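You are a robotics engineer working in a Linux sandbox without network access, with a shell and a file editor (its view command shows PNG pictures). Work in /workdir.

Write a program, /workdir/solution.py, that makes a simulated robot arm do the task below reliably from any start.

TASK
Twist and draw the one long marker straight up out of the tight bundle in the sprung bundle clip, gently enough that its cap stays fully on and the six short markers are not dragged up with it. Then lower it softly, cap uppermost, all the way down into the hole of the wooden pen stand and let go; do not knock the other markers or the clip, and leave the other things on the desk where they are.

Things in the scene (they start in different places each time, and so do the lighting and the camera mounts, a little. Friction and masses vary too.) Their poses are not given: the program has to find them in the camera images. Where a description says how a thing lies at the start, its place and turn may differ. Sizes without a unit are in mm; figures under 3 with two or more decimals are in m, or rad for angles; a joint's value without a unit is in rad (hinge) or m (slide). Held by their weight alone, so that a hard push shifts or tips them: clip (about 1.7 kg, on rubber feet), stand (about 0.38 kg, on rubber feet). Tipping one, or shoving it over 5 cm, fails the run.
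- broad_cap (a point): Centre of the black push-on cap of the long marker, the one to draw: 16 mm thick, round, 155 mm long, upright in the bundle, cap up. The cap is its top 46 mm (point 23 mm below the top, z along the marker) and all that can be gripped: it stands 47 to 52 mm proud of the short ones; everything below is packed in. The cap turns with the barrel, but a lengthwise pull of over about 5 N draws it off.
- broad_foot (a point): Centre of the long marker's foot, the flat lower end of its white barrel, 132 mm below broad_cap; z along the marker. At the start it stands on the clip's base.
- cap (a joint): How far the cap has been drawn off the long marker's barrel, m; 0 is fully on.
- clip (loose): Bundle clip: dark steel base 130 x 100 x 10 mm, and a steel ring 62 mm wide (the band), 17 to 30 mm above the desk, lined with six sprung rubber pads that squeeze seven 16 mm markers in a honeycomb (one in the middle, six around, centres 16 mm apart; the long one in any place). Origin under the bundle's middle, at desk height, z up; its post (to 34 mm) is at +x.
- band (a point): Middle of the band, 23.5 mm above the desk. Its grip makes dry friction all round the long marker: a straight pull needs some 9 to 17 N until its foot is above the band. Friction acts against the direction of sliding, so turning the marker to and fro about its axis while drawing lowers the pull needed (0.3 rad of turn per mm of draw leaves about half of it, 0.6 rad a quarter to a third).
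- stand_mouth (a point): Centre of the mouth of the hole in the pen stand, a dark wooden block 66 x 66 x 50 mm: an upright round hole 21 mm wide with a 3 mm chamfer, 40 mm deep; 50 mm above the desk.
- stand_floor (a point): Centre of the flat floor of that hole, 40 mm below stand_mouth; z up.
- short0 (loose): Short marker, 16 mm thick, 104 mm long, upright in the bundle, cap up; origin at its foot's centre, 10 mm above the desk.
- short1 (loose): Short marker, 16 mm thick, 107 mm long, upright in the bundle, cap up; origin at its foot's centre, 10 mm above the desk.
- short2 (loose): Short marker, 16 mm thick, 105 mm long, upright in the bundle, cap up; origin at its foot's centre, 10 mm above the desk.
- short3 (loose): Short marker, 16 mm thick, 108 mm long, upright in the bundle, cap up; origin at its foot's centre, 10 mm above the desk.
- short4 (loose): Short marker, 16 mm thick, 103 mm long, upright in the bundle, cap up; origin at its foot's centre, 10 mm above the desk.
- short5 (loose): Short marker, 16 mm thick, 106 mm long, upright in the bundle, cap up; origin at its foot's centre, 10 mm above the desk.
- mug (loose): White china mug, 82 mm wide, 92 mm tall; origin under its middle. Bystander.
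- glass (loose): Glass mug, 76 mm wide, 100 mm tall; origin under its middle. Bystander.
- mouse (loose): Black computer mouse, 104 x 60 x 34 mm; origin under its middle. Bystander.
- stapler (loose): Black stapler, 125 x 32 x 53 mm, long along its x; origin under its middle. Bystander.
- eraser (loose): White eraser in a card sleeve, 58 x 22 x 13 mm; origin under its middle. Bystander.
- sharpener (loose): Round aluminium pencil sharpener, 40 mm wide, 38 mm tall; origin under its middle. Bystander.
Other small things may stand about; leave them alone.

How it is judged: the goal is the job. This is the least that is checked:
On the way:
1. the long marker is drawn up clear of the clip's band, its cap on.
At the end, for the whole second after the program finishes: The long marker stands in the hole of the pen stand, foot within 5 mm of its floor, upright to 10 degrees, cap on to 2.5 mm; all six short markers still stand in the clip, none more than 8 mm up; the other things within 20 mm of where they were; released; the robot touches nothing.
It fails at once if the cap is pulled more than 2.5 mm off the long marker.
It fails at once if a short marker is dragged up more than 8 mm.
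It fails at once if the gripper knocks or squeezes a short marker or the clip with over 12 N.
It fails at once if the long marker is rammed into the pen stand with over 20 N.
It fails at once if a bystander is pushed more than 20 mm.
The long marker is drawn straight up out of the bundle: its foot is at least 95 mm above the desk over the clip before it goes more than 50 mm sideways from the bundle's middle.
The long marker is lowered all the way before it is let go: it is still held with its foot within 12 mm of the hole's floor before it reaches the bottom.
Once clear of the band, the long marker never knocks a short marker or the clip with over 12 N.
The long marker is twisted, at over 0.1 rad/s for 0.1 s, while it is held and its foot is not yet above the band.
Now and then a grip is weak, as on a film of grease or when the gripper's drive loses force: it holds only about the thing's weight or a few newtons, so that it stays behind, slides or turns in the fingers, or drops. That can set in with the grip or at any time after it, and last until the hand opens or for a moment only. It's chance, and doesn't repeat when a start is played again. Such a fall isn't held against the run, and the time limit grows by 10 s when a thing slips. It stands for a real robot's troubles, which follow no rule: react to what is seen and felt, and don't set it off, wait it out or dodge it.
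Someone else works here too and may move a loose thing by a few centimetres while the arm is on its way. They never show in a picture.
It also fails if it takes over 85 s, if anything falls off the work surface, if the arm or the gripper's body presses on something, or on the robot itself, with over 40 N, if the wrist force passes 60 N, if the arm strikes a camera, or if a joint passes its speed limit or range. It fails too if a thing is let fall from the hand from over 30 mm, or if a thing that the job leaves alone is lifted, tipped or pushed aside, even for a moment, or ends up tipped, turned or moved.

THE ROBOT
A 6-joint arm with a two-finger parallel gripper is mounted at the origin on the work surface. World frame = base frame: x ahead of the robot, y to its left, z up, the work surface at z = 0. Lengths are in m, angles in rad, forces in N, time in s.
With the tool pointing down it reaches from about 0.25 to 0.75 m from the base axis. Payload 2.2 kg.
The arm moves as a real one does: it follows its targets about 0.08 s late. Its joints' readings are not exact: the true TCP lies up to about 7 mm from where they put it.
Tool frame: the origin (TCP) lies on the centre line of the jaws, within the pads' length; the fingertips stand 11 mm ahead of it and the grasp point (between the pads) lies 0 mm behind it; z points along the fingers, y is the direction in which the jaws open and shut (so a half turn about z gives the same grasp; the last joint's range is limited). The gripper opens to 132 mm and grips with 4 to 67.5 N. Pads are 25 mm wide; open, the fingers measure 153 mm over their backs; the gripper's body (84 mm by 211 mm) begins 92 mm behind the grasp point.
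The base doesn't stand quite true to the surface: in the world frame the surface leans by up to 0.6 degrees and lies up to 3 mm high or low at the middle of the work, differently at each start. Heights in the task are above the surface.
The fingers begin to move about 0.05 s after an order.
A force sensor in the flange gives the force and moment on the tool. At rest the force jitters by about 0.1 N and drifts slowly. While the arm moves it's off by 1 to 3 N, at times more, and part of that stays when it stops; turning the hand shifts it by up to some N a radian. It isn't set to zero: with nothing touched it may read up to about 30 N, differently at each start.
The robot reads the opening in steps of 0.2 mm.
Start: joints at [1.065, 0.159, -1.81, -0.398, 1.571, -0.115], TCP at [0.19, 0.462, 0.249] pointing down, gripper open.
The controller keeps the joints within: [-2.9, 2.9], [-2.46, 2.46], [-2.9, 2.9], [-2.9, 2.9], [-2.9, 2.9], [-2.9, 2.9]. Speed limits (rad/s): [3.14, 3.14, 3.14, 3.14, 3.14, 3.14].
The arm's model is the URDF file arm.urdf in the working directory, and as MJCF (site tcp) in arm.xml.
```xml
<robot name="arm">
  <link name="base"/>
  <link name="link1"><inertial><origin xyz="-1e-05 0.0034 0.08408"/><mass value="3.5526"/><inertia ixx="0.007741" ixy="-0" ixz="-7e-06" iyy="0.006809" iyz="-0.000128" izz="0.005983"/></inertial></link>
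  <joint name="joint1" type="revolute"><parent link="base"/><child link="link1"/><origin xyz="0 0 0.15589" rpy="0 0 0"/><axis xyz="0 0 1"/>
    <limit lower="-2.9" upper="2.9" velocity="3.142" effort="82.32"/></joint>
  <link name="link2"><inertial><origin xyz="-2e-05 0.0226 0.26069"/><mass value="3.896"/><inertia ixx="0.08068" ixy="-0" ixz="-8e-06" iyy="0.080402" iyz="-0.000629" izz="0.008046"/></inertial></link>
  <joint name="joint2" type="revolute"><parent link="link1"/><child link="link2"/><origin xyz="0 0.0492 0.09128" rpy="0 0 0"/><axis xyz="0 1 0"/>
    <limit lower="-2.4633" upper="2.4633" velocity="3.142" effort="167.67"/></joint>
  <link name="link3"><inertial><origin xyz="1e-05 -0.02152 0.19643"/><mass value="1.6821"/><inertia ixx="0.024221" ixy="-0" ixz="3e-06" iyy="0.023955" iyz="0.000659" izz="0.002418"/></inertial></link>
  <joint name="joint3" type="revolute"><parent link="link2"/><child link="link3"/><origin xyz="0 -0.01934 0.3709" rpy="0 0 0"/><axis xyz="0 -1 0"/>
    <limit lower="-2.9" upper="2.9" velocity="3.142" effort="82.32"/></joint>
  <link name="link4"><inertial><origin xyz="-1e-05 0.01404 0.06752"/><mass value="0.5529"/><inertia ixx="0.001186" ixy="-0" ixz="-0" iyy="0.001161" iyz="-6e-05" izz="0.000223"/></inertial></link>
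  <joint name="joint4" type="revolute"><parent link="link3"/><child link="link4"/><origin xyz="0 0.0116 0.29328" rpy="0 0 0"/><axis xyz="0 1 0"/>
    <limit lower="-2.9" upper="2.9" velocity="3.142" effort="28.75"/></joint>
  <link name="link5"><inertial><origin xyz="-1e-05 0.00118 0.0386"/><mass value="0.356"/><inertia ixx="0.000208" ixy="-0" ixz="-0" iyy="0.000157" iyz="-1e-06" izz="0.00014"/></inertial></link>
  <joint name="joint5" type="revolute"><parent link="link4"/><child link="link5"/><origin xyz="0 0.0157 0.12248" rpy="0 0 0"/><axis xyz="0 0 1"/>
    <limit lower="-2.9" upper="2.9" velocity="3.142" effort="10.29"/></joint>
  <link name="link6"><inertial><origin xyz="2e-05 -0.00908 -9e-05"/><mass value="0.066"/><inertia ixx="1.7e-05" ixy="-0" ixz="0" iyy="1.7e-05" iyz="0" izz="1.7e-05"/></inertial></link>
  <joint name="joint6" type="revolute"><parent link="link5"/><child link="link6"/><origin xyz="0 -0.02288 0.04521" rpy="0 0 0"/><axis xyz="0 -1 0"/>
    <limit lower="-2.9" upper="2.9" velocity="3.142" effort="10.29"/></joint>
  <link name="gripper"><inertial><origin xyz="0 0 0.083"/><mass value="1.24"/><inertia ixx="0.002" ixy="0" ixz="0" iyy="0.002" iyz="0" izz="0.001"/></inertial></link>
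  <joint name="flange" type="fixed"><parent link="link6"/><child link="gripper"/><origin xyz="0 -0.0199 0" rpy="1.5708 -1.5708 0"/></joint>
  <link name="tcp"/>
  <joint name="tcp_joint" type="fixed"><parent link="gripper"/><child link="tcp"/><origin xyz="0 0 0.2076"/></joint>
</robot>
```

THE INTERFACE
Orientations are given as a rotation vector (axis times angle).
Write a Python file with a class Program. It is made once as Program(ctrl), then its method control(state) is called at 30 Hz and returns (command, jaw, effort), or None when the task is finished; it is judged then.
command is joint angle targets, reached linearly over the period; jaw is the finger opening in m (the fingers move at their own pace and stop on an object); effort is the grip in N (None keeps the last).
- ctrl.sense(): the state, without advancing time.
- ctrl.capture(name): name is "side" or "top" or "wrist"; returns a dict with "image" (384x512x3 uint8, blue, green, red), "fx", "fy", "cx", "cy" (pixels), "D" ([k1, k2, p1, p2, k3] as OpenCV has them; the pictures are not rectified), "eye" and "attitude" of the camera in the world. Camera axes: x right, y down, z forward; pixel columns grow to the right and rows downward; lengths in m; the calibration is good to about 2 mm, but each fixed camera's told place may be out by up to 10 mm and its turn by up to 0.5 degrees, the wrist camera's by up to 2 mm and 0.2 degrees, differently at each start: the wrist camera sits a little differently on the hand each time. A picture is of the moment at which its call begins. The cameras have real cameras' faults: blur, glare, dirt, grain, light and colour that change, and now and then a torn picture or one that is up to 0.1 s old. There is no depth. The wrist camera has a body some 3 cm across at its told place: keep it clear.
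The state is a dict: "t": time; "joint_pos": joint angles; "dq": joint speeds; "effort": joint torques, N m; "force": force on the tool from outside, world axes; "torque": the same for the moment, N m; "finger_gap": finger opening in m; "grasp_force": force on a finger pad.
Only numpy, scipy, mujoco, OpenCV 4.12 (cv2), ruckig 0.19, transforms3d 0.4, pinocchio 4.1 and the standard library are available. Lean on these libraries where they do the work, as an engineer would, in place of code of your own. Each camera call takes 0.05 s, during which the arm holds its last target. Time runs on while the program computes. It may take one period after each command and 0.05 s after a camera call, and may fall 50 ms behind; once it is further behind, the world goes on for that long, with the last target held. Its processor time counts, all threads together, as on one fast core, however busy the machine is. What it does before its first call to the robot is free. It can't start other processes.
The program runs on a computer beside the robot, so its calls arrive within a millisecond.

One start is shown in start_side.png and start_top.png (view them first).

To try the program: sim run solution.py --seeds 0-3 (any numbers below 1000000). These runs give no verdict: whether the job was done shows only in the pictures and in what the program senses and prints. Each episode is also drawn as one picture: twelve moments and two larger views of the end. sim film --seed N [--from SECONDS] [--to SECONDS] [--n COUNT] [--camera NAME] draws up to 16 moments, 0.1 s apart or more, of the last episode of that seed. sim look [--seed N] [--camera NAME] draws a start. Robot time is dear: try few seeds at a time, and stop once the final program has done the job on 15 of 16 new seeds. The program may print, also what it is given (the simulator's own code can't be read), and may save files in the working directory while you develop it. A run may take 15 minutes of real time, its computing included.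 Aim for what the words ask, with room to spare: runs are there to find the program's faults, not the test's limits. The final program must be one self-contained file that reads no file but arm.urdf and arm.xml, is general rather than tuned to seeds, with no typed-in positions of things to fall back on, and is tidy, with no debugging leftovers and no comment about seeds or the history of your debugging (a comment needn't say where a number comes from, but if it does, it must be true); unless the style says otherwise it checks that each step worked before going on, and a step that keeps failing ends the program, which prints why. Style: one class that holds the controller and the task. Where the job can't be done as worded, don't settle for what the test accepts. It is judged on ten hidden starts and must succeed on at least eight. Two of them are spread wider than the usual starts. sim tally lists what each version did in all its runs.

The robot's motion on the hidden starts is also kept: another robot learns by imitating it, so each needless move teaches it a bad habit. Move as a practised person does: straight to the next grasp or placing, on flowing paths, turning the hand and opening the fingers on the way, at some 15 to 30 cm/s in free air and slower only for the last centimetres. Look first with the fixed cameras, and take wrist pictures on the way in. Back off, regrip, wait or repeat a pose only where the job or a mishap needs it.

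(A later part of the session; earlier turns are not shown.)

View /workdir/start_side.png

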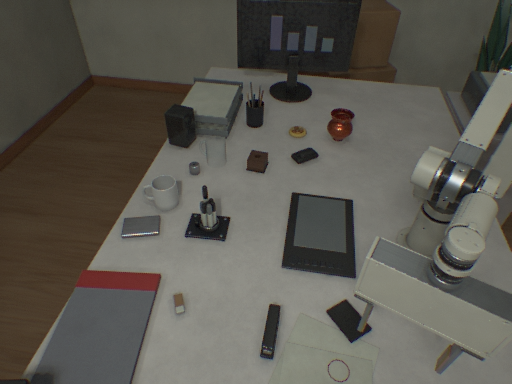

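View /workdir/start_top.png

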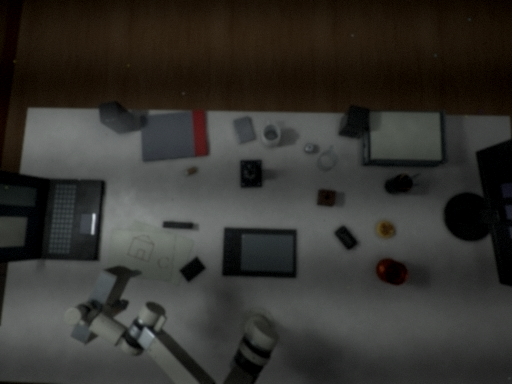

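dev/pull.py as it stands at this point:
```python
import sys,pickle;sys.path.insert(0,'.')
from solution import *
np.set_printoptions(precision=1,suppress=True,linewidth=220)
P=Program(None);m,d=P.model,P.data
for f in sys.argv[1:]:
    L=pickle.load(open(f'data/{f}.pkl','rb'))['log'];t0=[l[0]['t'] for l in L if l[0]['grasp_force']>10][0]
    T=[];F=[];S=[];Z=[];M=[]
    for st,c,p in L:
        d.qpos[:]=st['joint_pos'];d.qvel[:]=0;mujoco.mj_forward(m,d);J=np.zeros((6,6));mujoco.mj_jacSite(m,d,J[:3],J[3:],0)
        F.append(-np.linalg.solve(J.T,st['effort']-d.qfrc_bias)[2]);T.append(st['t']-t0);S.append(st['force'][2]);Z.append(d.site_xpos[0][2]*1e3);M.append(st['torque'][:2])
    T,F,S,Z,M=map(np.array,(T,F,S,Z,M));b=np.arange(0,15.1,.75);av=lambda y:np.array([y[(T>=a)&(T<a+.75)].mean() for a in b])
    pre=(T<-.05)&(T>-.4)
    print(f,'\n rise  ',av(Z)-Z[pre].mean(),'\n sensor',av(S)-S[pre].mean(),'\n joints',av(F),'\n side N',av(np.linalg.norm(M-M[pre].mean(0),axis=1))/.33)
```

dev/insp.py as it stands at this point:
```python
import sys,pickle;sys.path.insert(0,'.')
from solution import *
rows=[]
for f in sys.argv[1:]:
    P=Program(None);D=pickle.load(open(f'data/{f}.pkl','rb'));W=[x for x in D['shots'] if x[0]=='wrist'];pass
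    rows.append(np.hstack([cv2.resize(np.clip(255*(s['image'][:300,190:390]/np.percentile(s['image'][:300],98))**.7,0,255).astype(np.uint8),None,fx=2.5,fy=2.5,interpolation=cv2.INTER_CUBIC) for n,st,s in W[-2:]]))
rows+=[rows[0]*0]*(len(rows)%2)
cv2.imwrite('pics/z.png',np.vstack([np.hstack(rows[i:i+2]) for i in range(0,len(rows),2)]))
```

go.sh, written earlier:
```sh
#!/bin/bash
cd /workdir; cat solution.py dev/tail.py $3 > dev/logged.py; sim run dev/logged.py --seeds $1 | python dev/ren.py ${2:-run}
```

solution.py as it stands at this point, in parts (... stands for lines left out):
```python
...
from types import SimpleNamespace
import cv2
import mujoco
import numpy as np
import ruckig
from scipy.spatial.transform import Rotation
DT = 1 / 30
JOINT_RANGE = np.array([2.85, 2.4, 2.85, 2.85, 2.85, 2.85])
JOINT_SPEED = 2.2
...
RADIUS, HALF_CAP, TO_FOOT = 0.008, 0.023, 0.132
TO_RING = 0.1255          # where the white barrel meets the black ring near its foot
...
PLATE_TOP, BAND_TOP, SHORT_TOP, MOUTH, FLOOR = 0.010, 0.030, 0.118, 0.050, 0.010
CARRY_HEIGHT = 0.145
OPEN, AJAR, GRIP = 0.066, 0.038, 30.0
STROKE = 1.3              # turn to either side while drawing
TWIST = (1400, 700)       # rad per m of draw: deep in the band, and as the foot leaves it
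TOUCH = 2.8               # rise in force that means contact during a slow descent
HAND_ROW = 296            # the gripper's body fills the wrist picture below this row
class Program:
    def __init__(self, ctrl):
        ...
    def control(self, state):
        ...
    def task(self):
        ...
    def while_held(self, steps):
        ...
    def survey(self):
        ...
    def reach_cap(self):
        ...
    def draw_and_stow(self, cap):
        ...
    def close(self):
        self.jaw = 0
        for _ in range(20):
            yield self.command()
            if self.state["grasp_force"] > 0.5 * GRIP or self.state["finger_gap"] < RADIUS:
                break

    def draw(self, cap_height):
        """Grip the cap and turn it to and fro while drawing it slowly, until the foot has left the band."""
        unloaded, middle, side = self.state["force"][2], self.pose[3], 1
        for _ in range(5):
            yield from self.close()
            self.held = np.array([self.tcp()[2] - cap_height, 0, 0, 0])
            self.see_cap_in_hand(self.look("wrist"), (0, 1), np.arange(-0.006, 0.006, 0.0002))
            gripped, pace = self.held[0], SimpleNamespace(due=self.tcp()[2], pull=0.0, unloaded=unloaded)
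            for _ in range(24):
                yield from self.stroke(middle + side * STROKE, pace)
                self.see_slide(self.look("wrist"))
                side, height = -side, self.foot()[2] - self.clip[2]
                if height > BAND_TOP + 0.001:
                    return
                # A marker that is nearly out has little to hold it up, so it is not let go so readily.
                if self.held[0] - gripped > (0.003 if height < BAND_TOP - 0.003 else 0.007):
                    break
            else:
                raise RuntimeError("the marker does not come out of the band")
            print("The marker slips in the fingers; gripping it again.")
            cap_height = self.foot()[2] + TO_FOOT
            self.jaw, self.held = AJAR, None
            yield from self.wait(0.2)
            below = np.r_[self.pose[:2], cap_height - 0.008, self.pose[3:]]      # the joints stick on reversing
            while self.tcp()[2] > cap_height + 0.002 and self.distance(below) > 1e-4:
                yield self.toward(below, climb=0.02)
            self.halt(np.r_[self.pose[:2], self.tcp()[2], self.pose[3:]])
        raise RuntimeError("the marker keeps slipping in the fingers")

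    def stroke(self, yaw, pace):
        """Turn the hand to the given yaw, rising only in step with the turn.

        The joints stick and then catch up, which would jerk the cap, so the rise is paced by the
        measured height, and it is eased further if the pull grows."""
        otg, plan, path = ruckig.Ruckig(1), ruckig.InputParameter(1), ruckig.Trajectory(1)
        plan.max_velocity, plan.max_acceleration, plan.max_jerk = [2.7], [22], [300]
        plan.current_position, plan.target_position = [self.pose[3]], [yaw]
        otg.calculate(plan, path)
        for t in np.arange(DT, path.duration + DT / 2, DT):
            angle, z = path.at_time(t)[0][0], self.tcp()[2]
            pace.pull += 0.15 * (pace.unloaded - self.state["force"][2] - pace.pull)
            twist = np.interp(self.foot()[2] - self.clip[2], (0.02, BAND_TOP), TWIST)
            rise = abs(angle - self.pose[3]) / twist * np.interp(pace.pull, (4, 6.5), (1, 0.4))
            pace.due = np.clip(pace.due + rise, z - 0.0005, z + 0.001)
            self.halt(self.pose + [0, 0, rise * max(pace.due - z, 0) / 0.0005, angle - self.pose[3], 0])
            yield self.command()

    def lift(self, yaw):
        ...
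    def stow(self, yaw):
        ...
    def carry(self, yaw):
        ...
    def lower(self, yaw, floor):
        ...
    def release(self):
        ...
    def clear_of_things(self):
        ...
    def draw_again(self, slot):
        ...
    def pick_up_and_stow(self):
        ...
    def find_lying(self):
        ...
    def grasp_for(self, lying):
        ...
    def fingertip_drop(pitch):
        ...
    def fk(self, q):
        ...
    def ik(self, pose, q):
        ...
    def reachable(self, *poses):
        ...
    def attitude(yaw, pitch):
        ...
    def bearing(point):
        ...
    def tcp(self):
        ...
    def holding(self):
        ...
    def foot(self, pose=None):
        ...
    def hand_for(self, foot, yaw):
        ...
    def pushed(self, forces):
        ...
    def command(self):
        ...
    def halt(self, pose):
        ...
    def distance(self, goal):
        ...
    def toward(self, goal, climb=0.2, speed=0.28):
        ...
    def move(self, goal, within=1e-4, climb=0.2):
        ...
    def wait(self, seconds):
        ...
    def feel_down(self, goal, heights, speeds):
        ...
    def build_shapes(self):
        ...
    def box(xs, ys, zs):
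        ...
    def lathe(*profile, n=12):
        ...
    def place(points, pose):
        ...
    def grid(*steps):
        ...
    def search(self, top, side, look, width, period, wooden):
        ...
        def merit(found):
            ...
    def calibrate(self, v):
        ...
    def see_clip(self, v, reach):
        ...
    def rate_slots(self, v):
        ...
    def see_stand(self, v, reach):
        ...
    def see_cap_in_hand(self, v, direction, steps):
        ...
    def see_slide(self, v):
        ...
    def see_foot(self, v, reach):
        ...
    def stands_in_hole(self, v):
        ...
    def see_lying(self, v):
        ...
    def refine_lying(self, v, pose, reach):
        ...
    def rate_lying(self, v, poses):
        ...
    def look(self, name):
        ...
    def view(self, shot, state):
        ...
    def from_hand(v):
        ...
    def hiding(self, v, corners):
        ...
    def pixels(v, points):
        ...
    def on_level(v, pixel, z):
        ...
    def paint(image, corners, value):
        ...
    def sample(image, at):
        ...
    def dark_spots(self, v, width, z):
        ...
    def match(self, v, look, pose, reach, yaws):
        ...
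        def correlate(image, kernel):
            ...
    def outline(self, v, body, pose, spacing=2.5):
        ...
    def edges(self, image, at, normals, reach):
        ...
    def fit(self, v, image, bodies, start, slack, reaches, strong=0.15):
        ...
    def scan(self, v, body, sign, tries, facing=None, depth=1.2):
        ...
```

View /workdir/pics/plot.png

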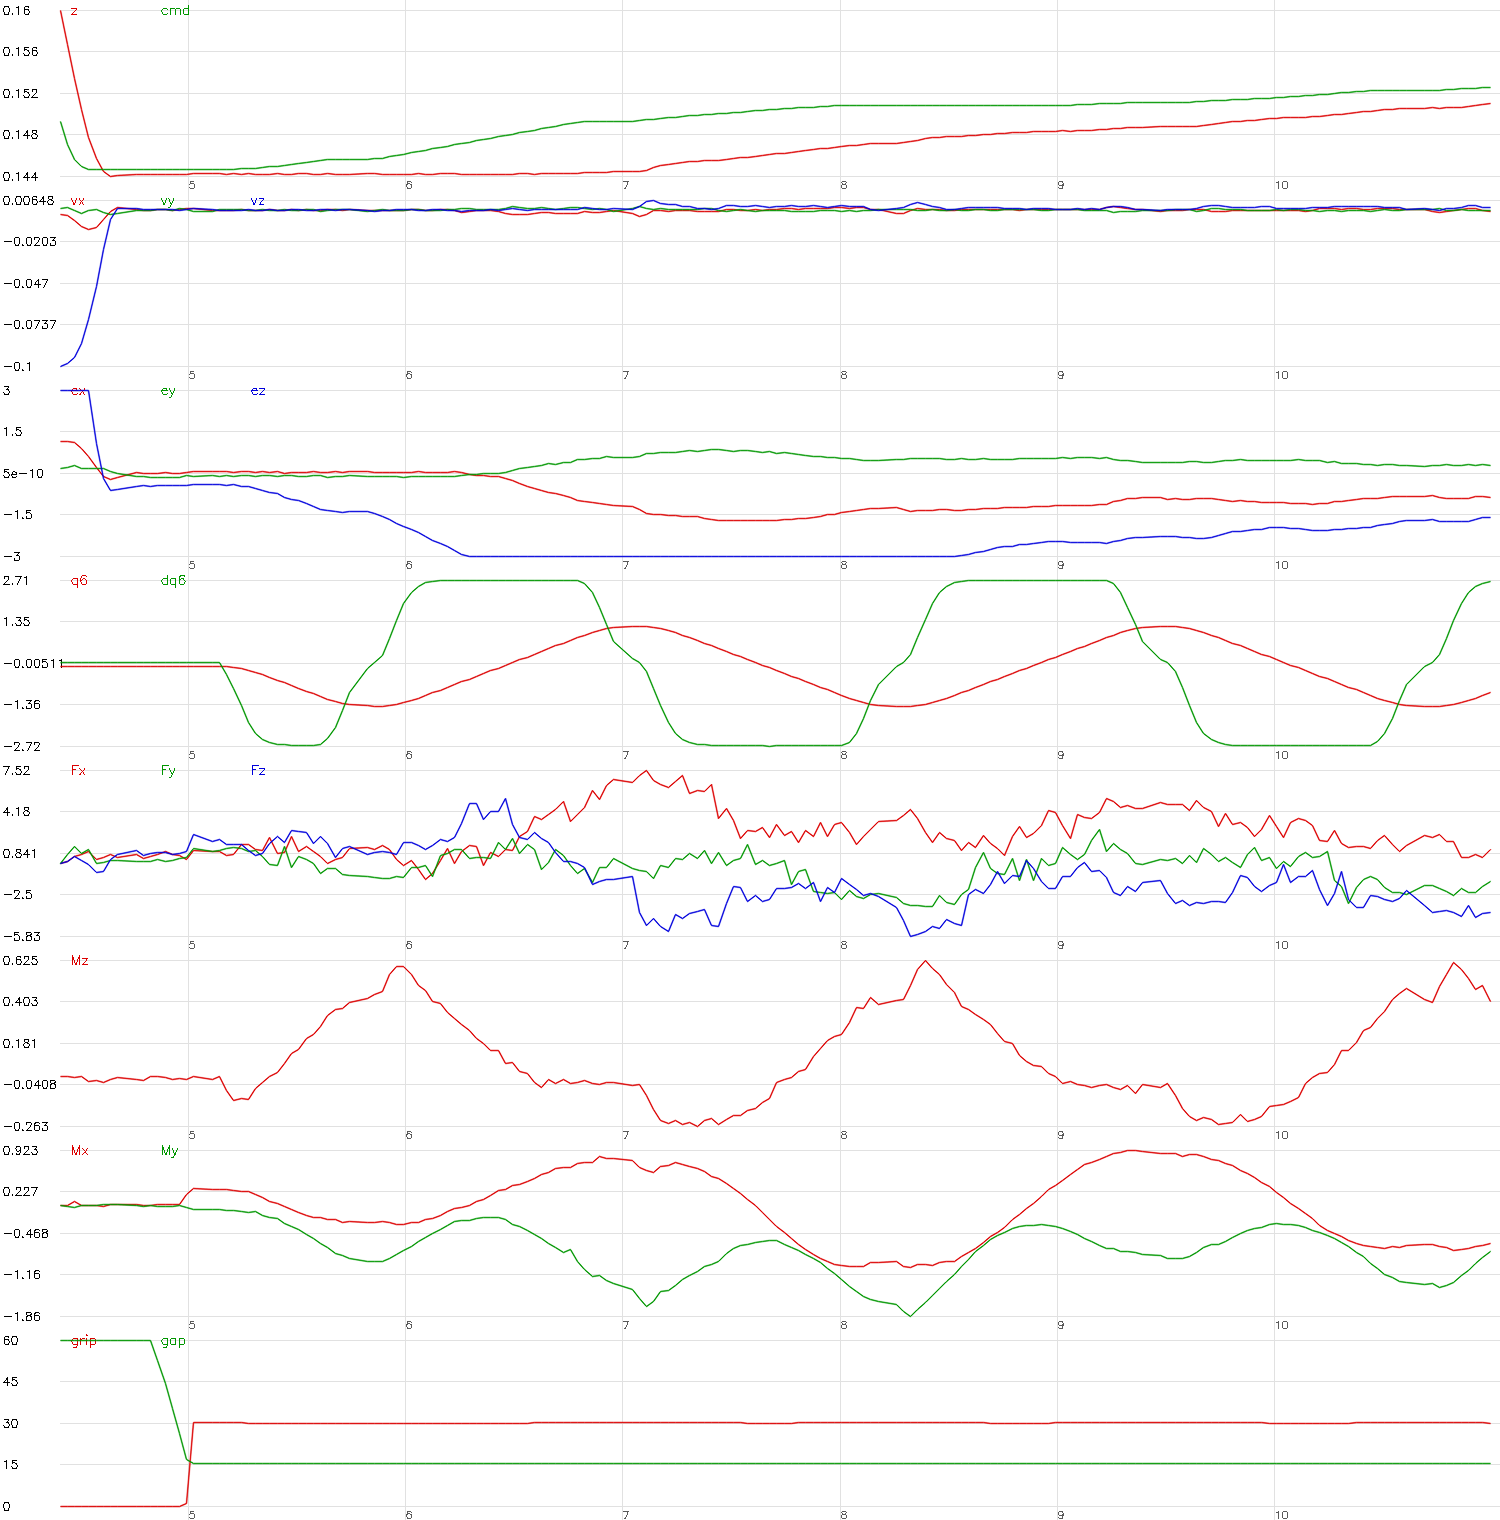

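```bash
cd /workdir; cat > dev/jl.py <<'E'
import sys,pickle;sys.path.insert(0,'.')
from solution import *
np.set_printoptions(precision=2,suppress=True,linewidth=200)
P=Program(None);D=pickle.load(open(f'data/{sys.argv[1]}.pkl','rb'));a,b=map(float,sys.argv[2:4])
L=[l for l in D['log'] if a<=l[0]['t']<=b];q0=L[0][0]['joint_pos'];p0=P.fk(q0)[0];f0=L[0][0]['force'][2]
for st,c,p in L[::int(sys.argv[4])]:
    print('%.2f'%st['t'],'cmd',(c[0]-q0)[1:4]*1e3,'q',(st['joint_pos']-q0)[1:4]*1e3,'zc %.2f'%((p[2]-p0[2])*1e3),'tcp',(P.fk(st['joint_pos'])[0]-p0)*1e3,'tau',st['effort'][1:4],'Fz %.1f gap %.0f w %.1f'%(st['force'][2]-f0,st['finger_gap']*1e3,st['dq'][5]))
E
python dev/jl.py f3016 4.9 6.0 1; echo; python dev/jl.py run022 4.7 8.8 3
```

```text
4.90 cmd [ 1.29  0.86 -2.96] q [0. 0. 0.] zc 0.11 tcp [0. 0. 0.] tau [-15.12   7.15  -4.65] Fz 0.0 gap 66 w 0.0
4.93 cmd [ 1.29  0.86 -2.96] q [ 1.75 -0.2  -1.73] zc 0.11 tcp [ 0.13 -0.11 -0.77] tau [-14.77   6.75  -4.73] Fz 0.2 gap 66 w 0.0
4.97 cmd [ 1.23  0.95 -2.81] q [ 2.37 -0.17 -2.66] zc 0.15 tcp [ 0.28 -0.22 -0.95] tau [-13.27   6.98  -4.6 ] Fz 1.1 gap 66 w 0.0
5.05 cmd [ 0.74  1.41 -1.86] q [ 2.38 -0.17 -3.41] zc 0.46 tcp [ 0.42 -0.33 -0.84] tau [-14.16   7.51  -4.56] Fz 1.1 gap 66 w 0.0
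5.08 cmd [-0.37  2.37  0.21] q [ 2.43 -0.18 -3.44] zc 1.11 tcp [ 0.41 -0.35 -0.86] tau [-15.3    7.88  -4.39] Fz 1.0 gap 66 w 0.0
5.12 cmd [-1.7   3.52  2.69] q [ 2.42 -0.13 -3.45] zc 1.90 tcp [ 0.44 -0.36 -0.83] tau [-17.83   8.85  -3.98] Fz 1.2 gap 66 w 0.0
5.15 cmd [-2.81  4.5   4.79] q [ 2.37 -0.13 -3.44] zc 2.57 tcp [ 0.44 -0.35 -0.81] tau [-21.68  10.28  -3.16] Fz 1.3 gap 66 w 0.0
5.18 cmd [-3.32  4.99  5.78] q [ 2.43 -0.17 -3.41] zc 2.88 tcp [ 0.43 -0.32 -0.86] tau [-25.83  11.85  -2.08] Fz 1.2 gap 66 w 0.0
5.22 cmd [-3.39  5.08  5.94] q [ 2.37 -0.12 -3.42] zc 2.93 tcp [ 0.42 -0.37 -0.81] tau [-29.11  13.33  -1.12] Fz 1.4 gap 66 w 0.0
5.25 cmd [-3.39  5.08  5.94] q [ 2.38 -0.16 -2.41] zc 2.93 tcp [ 0.23 -0.18 -1.  ] tau [-31.11  14.41  -1.22] Fz 1.7 gap 66 w 0.0
5.28 cmd [-3.39  5.08  5.94] q [ 2.41 -0.17 -0.61] zc 2.93 tcp [-0.12  0.12 -1.32] tau [-32.57  15.27  -1.48] Fz 0.6 gap 66 w 0.0
5.37 cmd [-3.39  5.08  5.94] q [ 2.27 -0.15  2.22] zc 2.93 tcp [-0.68  0.53 -1.7 ] tau [-34.47  16.79  -1.61] Fz 0.8 gap 66 w 0.0
5.40 cmd [-3.39  5.08  5.94] q [1.81 0.27 2.94] zc 2.93 tcp [-0.62  0.52 -1.4 ] tau [-33.88  16.4   -1.64] Fz 0.6 gap 65 w -0.0
5.43 cmd [-3.39  5.08  5.94] q [1.14 0.99 3.35] zc 2.93 tcp [-0.4   0.35 -0.81] tau [-33.29  16.07  -1.61] Fz 1.1 gap 60 w -0.0
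5.47 cmd [-3.39  5.08  5.94] q [0.4  1.84 3.55] zc 2.93 tcp [-0.11  0.07 -0.09] tau [-32.71  15.7   -1.53] Fz 1.1 gap 53 w 0.0
5.50 cmd [-3.39  5.08  5.94] q [-0.26  2.58  3.82] zc 2.93 tcp [ 0.13 -0.14  0.53] tau [-32.48  15.49  -1.49] Fz 0.6 gap 44 w 0.0
5.53 cmd [-3.39  5.08  5.94] q [-0.87  3.13  4.04] zc 2.93 tcp [ 0.34 -0.27  1.06] tau [-32.33  15.47  -1.42] Fz 1.0 gap 35 w -0.0
5.57 cmd [-3.39  5.08  5.94] q [-1.39  3.46  4.29] zc 2.93 tcp [ 0.44 -0.35  1.44] tau [-32.22  15.42  -1.48] Fz 0.8 gap 26 w 0.0
5.60 cmd [-3.39  5.08  5.94] q [-1.86  3.78  4.57] zc 2.93 tcp [ 0.53 -0.43  1.78] tau [-32.32  15.62  -1.46] Fz 0.6 gap 17 w -0.0
5.63 cmd [-3.39  5.08  5.94] q [-2.05  3.85  5.02] zc 2.93 tcp [ 0.47 -0.4   1.84] tau [-33.12  16.02  -1.75] Fz -1.4 gap 15 w -0.0
5.72 cmd [-3.39  5.08  5.94] q [-2.21  3.8   5.58] zc 2.93 tcp [ 0.35 -0.31  1.82] tau [-34.06  16.54  -1.67] Fz -1.7 gap 15 w 0.0
5.75 cmd [-3.39  5.08  5.95] q [-2.29  3.83  5.71] zc 2.93 tcp [ 0.35 -0.29  1.85] tau [-34.21  16.73  -1.71] Fz -2.1 gap 15 w 0.0
5.78 cmd [-3.4   5.09  5.96] q [-2.4   3.8   5.84] zc 2.93 tcp [ 0.3  -0.3   1.88] tau [-34.41  16.87  -1.75] Fz -2.7 gap 15 w -0.4
5.82 cmd [-3.42  5.1   6.  ] q [-2.41  3.78  5.93] zc 2.95 tcp [ 0.29 -0.27  1.86] tau [-34.38  16.94  -1.79] Fz -3.1 gap 15 w -0.8
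5.85 cmd [-3.46  5.13  6.06] q [-2.46  3.81  6.05] zc 2.97 tcp [ 0.29 -0.25  1.88] tau [-34.33  16.88  -1.84] Fz -2.4 gap 15 w -1.4
5.88 cmd [-3.49  5.16  6.12] q [-2.54  3.85  6.01] zc 2.99 tcp [ 0.31 -0.27  1.95] tau [-34.05  16.89  -1.83] Fz -2.4 gap 15 w -1.9
5.92 cmd [-3.53  5.19  6.19] q [-2.64  3.84  6.03] zc 3.01 tcp [ 0.3 -0.3  2. ] tau [-33.78  17.02  -1.73] Fz -1.5 gap 15 w -2.3
5.95 cmd [-3.56  5.22  6.25] q [-2.77  3.84  6.01] zc 3.03 tcp [ 0.32 -0.3   2.08] tau [-33.73  17.01  -1.72] Fz -1.7 gap 15 w -2.5
5.98 cmd [-3.6   5.25  6.32] q [-2.88  3.84  6.03] zc 3.05 tcp [ 0.31 -0.33  2.13] tau [-33.56  17.    -1.73] Fz -1.5 gap 15 w -2.6

4.76 cmd [-1.02 -0.11  0.45] q [0. 0. 0.] zc 0.48 tcp [0. 0. 0.] tau [-15.39   6.41  -4.54] Fz 0.0 gap 66 w 0.0
4.86 cmd [-1.02 -0.11  0.45] q [-0.06 -0.01  0.05] zc 0.48 tcp [-0.02 -0.02  0.02] tau [-16.41   6.43  -4.49] Fz -0.2 gap 53 w -0.0
4.96 cmd [-1.02 -0.11  0.45] q [-0.06 -0.02  0.02] zc 0.48 tcp [-0.01 -0.01  0.02] tau [-17.42   6.5   -4.42] Fz -0.3 gap 26 w -0.0
5.11 cmd [-1.02 -0.11  0.45] q [-0.06  0.03 -0.05] zc 0.48 tcp [0.05 0.03 0.05] tau [-18.68   6.25  -4.31] Fz 0.8 gap 15 w -0.0
5.21 cmd [-1.06 -0.07  0.53] q [-0.1   0.03  0.01] zc 0.50 tcp [0.03 0.02 0.07] tau [-19.23   6.2   -4.33] Fz 0.5 gap 15 w -0.8
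5.31 cmd [-1.24  0.07  0.85] q [-0.07  0.01 -0.01] zc 0.61 tcp [0.03 0.03 0.04] tau [-19.58   6.32  -4.2 ] Fz -0.4 gap 15 w -2.3
5.41 cmd [-1.54  0.33  1.41] q [-0.06  0.05  0.02] zc 0.79 tcp [0.04 0.03 0.05] tau [-20.27   6.61  -4.07] Fz 1.2 gap 15 w -2.7
5.51 cmd [-1.98  0.69  2.2 ] q [-0.07  0.04  0.01] zc 1.06 tcp [0.03 0.02 0.05] tau [-21.17   6.95  -3.84] Fz 1.5 gap 15 w -2.7
5.61 cmd [-2.46  1.09  3.08] q [-0.04  0.02  0.02] zc 1.35 tcp [0.03 0.04 0.03] tau [-22.34   7.4   -3.39] Fz 1.1 gap 15 w -2.7
5.71 cmd [-2.6   1.21  3.35] q [ 0.    0.05 -0.01] zc 1.44 tcp [0.03 0.01 0.02] tau [-23.13   7.73  -3.13] Fz 0.2 gap 15 w -1.6
5.86 cmd [-2.71  1.31  3.55] q [-0.06  0.03 -0.02] zc 1.51 tcp [0.03 0.   0.05] tau [-24.52   8.15  -2.9 ] Fz -0.1 gap 15 w 0.0
5.96 cmd [-3.24  1.75  4.53] q [-0.    0.02 -0.02] zc 1.83 tcp [0.02 0.02 0.01] tau [-26.07   8.61  -2.44] Fz -0.3 gap 15 w 1.4
6.06 cmd [-3.87  2.29  5.69] q [-0.07  0.04 -0.01] zc 2.21 tcp [0.04 0.02 0.06] tau [-27.71   9.27  -2.02] Fz 0.5 gap 15 w 2.5
6.16 cmd [-4.5   2.82  6.85] q [-0.08  0.01 -0.01] zc 2.60 tcp [0.02 0.01 0.05] tau [-29.24   9.84  -1.51] Fz 0.9 gap 15 w 2.7
6.26 cmd [-5.13  3.36  8.02] q [-0.09  0.04  0.17] zc 2.99 tcp [-0.    0.04  0.04] tau [-30.72  10.5   -1.28] Fz 2.2 gap 15 w 2.7
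6.36 cmd [-5.75  3.9   9.19] q [-0.11  0.1   0.79] zc 3.37 tcp [-0.1   0.12 -0.03] tau [-32.2   11.03  -1.05] Fz 2.5 gap 15 w 2.7
6.46 cmd [-6.38  4.44 10.35] q [-0.21  0.15  1.29] zc 3.76 tcp [-0.19  0.15 -0.03] tau [-32.49  11.7   -0.77] Fz 4.2 gap 15 w 2.7
6.56 cmd [-7.    4.98 11.52] q [-0.84  0.14  2.88] zc 4.14 tcp [-0.47  0.33  0.07] tau [-32.6   12.36  -0.95] Fz 0.9 gap 15 w 2.7
6.66 cmd [-7.63  5.52 12.69] q [-1.2   0.05  3.94] zc 4.53 tcp [-0.7   0.48  0.06] tau [-33.33  13.05  -0.88] Fz 0.7 gap 15 w 2.7
6.76 cmd [-8.24  6.06 13.84] q [-1.59  0.13  4.98] zc 4.91 tcp [-0.89  0.52  0.14] tau [-33.76  13.7   -0.92] Fz -0.9 gap 15 w 2.7
6.86 cmd [-8.6   6.37 14.51] q [-2.    0.1   5.93] zc 5.13 tcp [-1.05  0.67  0.21] tau [-34.16  14.22  -0.84] Fz -2.7 gap 15 w 2.3
6.96 cmd [-8.62  6.4  14.56] q [-2.29  0.08  6.48] zc 5.15 tcp [-1.17  0.69  0.28] tau [-34.02  14.31  -0.78] Fz -2.3 gap 15 w 0.7
7.11 cmd [-8.84  6.58 14.96] q [-2.86  0.63  9.01] zc 5.28 tcp [-1.47  0.85  0.4 ] tau [-36.77  16.    -0.98] Fz -6.0 gap 15 w -0.3
7.21 cmd [-9.17  6.88 15.59] q [-3.8   1.29 10.79] zc 5.49 tcp [-1.53  0.9   0.92] tau [-36.09  16.14  -1.15] Fz -6.5 gap 15 w -1.9
7.31 cmd [-9.43  7.11 16.08] q [-4.44  1.47 11.61] zc 5.65 tcp [-1.58  0.94  1.23] tau [-35.71  16.08  -1.13] Fz -5.0 gap 15 w -2.6
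7.41 cmd [-9.68  7.33 16.55] q [-4.8   1.59 12.35] zc 5.81 tcp [-1.66  0.98  1.36] tau [-35.9   16.26  -1.29] Fz -6.0 gap 15 w -2.7
7.51 cmd [-9.96  7.57 17.07] q [-5.06  1.83 12.95] zc 5.98 tcp [-1.71  0.93  1.51] tau [-35.49  16.17  -1.32] Fz -2.9 gap 15 w -2.7
7.61 cmd [-10.23   7.81  17.57] q [-5.48  2.09 13.58] zc 6.14 tcp [-1.72  0.93  1.75] tau [-35.22  16.26  -1.31] Fz -3.6 gap 15 w -2.7
7.71 cmd [-10.46   8.02  18.01] q [-5.85  2.35 14.05] zc 6.29 tcp [-1.72  0.86  2.  ] tau [-35.09  16.16  -1.37] Fz -3.0 gap 15 w -2.7
7.81 cmd [-10.68   8.21  18.42] q [-6.11  2.66 14.32] zc 6.43 tcp [-1.65  0.8   2.22] tau [-35.05  15.96  -1.28] Fz -2.6 gap 15 w -2.7
7.91 cmd [-10.87   8.38  18.78] q [-6.39  2.97 14.56] zc 6.55 tcp [-1.57  0.73  2.47] tau [-35.08  15.88  -1.19] Fz -4.1 gap 15 w -2.7
8.01 cmd [-11.03   8.52  19.08] q [-6.56  3.32 14.62] zc 6.64 tcp [-1.43  0.68  2.7 ] tau [-35.03  15.61  -1.07] Fz -2.2 gap 15 w -2.7
8.11 cmd [-11.06   8.55  19.15] q [-6.78  3.61 14.65] zc 6.67 tcp [-1.31  0.6   2.94] tau [-34.93  15.51  -1.01] Fz -3.6 gap 15 w -1.8
8.26 cmd [-11.06   8.55  19.15] q [-6.86  3.79 14.78] zc 6.67 tcp [-1.24  0.63  3.04] tau [-35.85  16.07  -0.87] Fz -4.6 gap 15 w -0.1
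8.36 cmd [-11.06   8.55  19.15] q [-7.39  4.56 16.83] zc 6.67 tcp [-1.37  0.67  3.31] tau [-36.23  16.19  -1.31] Fz -6.7 gap 15 w 0.8
8.46 cmd [-11.06   8.55  19.15] q [-7.89  4.73 17.17] zc 6.67 tcp [-1.33  0.66  3.62] tau [-35.83  16.45  -1.32] Fz -6.2 gap 15 w 2.3
8.56 cmd [-11.06   8.55  19.15] q [-8.03  4.69 17.21] zc 6.67 tcp [-1.35  0.65  3.67] tau [-36.05  16.4   -1.24] Fz -6.0 gap 15 w 2.7
8.66 cmd [-11.06   8.55  19.15] q [-8.29  4.73 17.17] zc 6.67 tcp [-1.3   0.65  3.85] tau [-34.82  16.4   -1.33] Fz -3.5 gap 15 w 2.7
8.76 cmd [-11.06   8.55  19.15] q [-8.53  4.79 17.19] zc 6.67 tcp [-1.26  0.61  4.01] tau [-34.55  16.43  -1.35] Fz -2.7 gap 15 w 2.7
```

```bash
cd /workdir; python - <<'E'
s=open('solution.py').read()
def rep(a,b):
    global s
    assert s.count(a)==1,(a,s.count(a)); s=s.replace(a,b)
rep('''    def draw(self, cap_height):''','''    def take_up_slack(self):
        """Rise a little as the fingers close in, so that the joints break free upward before the cap is held."""
        goal, self.jaw = self.pose + [0, 0, 0.004, 0, 0], 0.028
        for _ in range(27):
            yield self.toward(goal)
            if self.tcp()[2] > goal[2] - 0.0017:
                break

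    def draw(self, cap_height):''')
rep('''        for _ in range(5):
            yield from self.close()
''','''        for _ in range(5):
            yield from self.take_up_slack()
            yield from self.close()
''')
rep('''        The joints stick and then catch up, which would jerk the cap, so the rise is paced by the
        measured height, and it is eased further if the pull grows."""''','''        The rise is paced by the measured height, so that sticking joints build up no lead that
        would jerk the cap, and it is eased if the pull grows."""''')
open('solution.py','w').write(s)
E
cat > dev/inspect_tail.py <<'E'

_Q = Program
class Program(_Q):
    def task(s):
        yield from super().task()
        sg = np.sign(s.bearing(s.clip) - s.bearing(s.stand))
        for c in (s.stand, s.clip):
            a = s.bearing(c) + 1.1 * sg; u = np.array([np.cos(a), np.sin(a)])
            yield from s.move(np.r_[s.pose[:2], .25, s.pose[3:]], .02)
            yield from s.move(np.r_[c[:2] - .055 * u, .25, a, -.9], .01)
            yield from s.move(np.r_[c[:2] - .055 * u, .16, a, -.9])
            yield from s.wait(.3)
            s.look('wrist')
E
dev/go.sh 21-24 run dev/inspect_tail.py | grep -v '  slide\| clip \| slot\|search\| stand \[\|scan 40'; python dev/pull.py run02{1,2,3,4} | grep -v joints; python dev/insp.py run02{1,2,3,4} && python dev/plot.py run022 4.4 11
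```

View /workdir/pics/z.png

View /workdir/pics/plot.png

```text
seed 21: ran (30.07 s, 0.18 s of it while the program computed)
  peaks (forces smoothed over 0.04 s; joint_speed as a share of its limit): {'wrist_N': 3.61, 'joint_speed': 0.86}
  printed:
    3.88 scan 60 [0.0036 0.0002 0.     0.    ] 0.71
    22.03 DOWN [ 0.001  -0.      0.0126] above goal 0.0116
    The marker stands in the pen stand.
    TAG 4056808
seed 22: ran (30.85 s, 0.25 s of it while the program computed)
  peaks (forces smoothed over 0.04 s; joint_speed as a share of its limit): {'wrist_N': 3.95, 'joint_speed': 0.87}
  printed:
    5.42 scan 60 [0.0037 0.0016 0.     0.    ] 0.43
    22.62 DOWN [0.0009 0.0002 0.0121] above goal 0.0111
    The marker stands in the pen stand.
    TAG 4074763
seed 23: ran (30.34 s, 0.29 s of it while the program computed)
  peaks (forces smoothed over 0.04 s; joint_speed as a share of its limit): {'wrist_N': 3.82, 'joint_speed': 0.86}; upsets: ['stand was moved 27 mm at 3.8 s']
  printed:
    4.79 scan 60 [ 0.0034 -0.      0.      0.    ] 0.84
    22.71 DOWN [ 0.0009 -0.0003  0.0113] above goal 0.0103
    The marker stands in the pen stand.
    TAG 3876724
seed 24: ran (31.32 s, 0.31 s of it while the program computed)
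  peaks (forces smoothed over 0.04 s; joint_speed as a share of its limit): {'wrist_N': 4.3, 'joint_speed': 0.86}; upsets: ['stand was moved 35 mm at 2.1 s']
  printed:
    5.17 scan 60 [ 0.0039 -0.0002  0.      0.    ] 0.82
    23.43 DOWN [0.001  0.0004 0.0102] above goal 0.0093
    The marker stands in the pen stand.
    TAG 4106497
seed 21 drawn, picture: /workdir/pics/film_62_21.png
seed 22 drawn, picture: /workdir/pics/film_62_22.png
seed 23 drawn, picture: /workdir/pics/film_62_23.png
seed 24 drawn, picture: /workdir/pics/film_62_24.png
4 run
run021 
 rise   [  2.3   3.1   4.4   5.5   6.6   7.9   8.8  10.1  11.2  12.3  13.6  14.7  16.2  17.8  19.3  21.5  23.7  40.3 130.7 142.7 123.8] 
 sensor [-1.4 -2.3 -2.  -2.3 -2.6 -2.3 -2.7 -2.  -2.3 -2.3 -2.1 -2.2 -1.8 -2.2 -1.8 -0.6 -1.1 -0.9 -0.1  0.1  0.4] 
 side N [0.3 0.2 0.3 0.2 0.4 0.5 0.4 0.6 0.5 0.7 0.6 0.5 1.  0.5 0.6 1.1 0.5 0.3 0.2 0.1 0.2]
run022 
 rise   [  2.5   3.3   4.6   5.8   7.    8.    9.1  10.4  11.4  12.6  14.   15.1  16.7  18.4  20.1  23.   92.3 139.4 139.9  99.8  45.2] 
 sensor [-1.4 -2.4 -3.3 -2.2 -2.7 -2.7 -2.8 -2.6 -2.6 -2.4 -3.  -2.5 -2.6 -2.5 -2.  -0.6 -0.9  0.1  0.2  0.2  0.1] 
 side N [1.6 2.2 2.9 1.6 2.6 2.  1.8 2.6 1.5 2.3 2.  1.3 2.7 1.4 1.6 2.2 1.5 0.4 1.  1.3 1.5]
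run023 
 rise   [  2.7   3.5   4.9   5.9   7.1   8.3   9.3  10.4  11.8  12.8  13.9  15.2  16.6  18.   19.5  22.   23.4  37.3 127.3 140.   84.8] 
 sensor [-1.5 -1.7 -2.6 -2.4 -2.5 -3.  -2.2 -3.2 -2.4 -2.  -1.9 -2.6 -2.1 -2.6 -1.5 -1.4 -0.5 -1.3 -0.4 -0.2  0.1] 
 side N [1.  1.2 1.1 0.8 1.1 0.8 0.6 1.3 0.5 0.6 1.  0.5 0.7 0.7 0.6 0.4 0.3 0.2 0.2 0.2 0.2]
run024 
 rise   [  3.    3.7   5.1   6.3   7.4   8.4   9.5  10.9  11.9  13.   14.4  15.4  16.9  18.5  19.9  22.3  24.   37.8 128.  141.3 110.7] 
 sensor [-2.  -3.  -3.6 -2.2 -2.9 -2.9 -3.2 -3.3 -2.7 -3.  -3.  -2.  -2.7 -2.8 -2.2 -1.1 -1.2 -1.3 -0.6 -0.6  0.1] 
 side N [1.1 1.3 1.2 0.8 1.3 0.8 0.7 1.2 0.6 0.7 1.  0.5 0.9 0.7 0.6 0.6 0.4 0.4 0.3 0.2 0.2]
```

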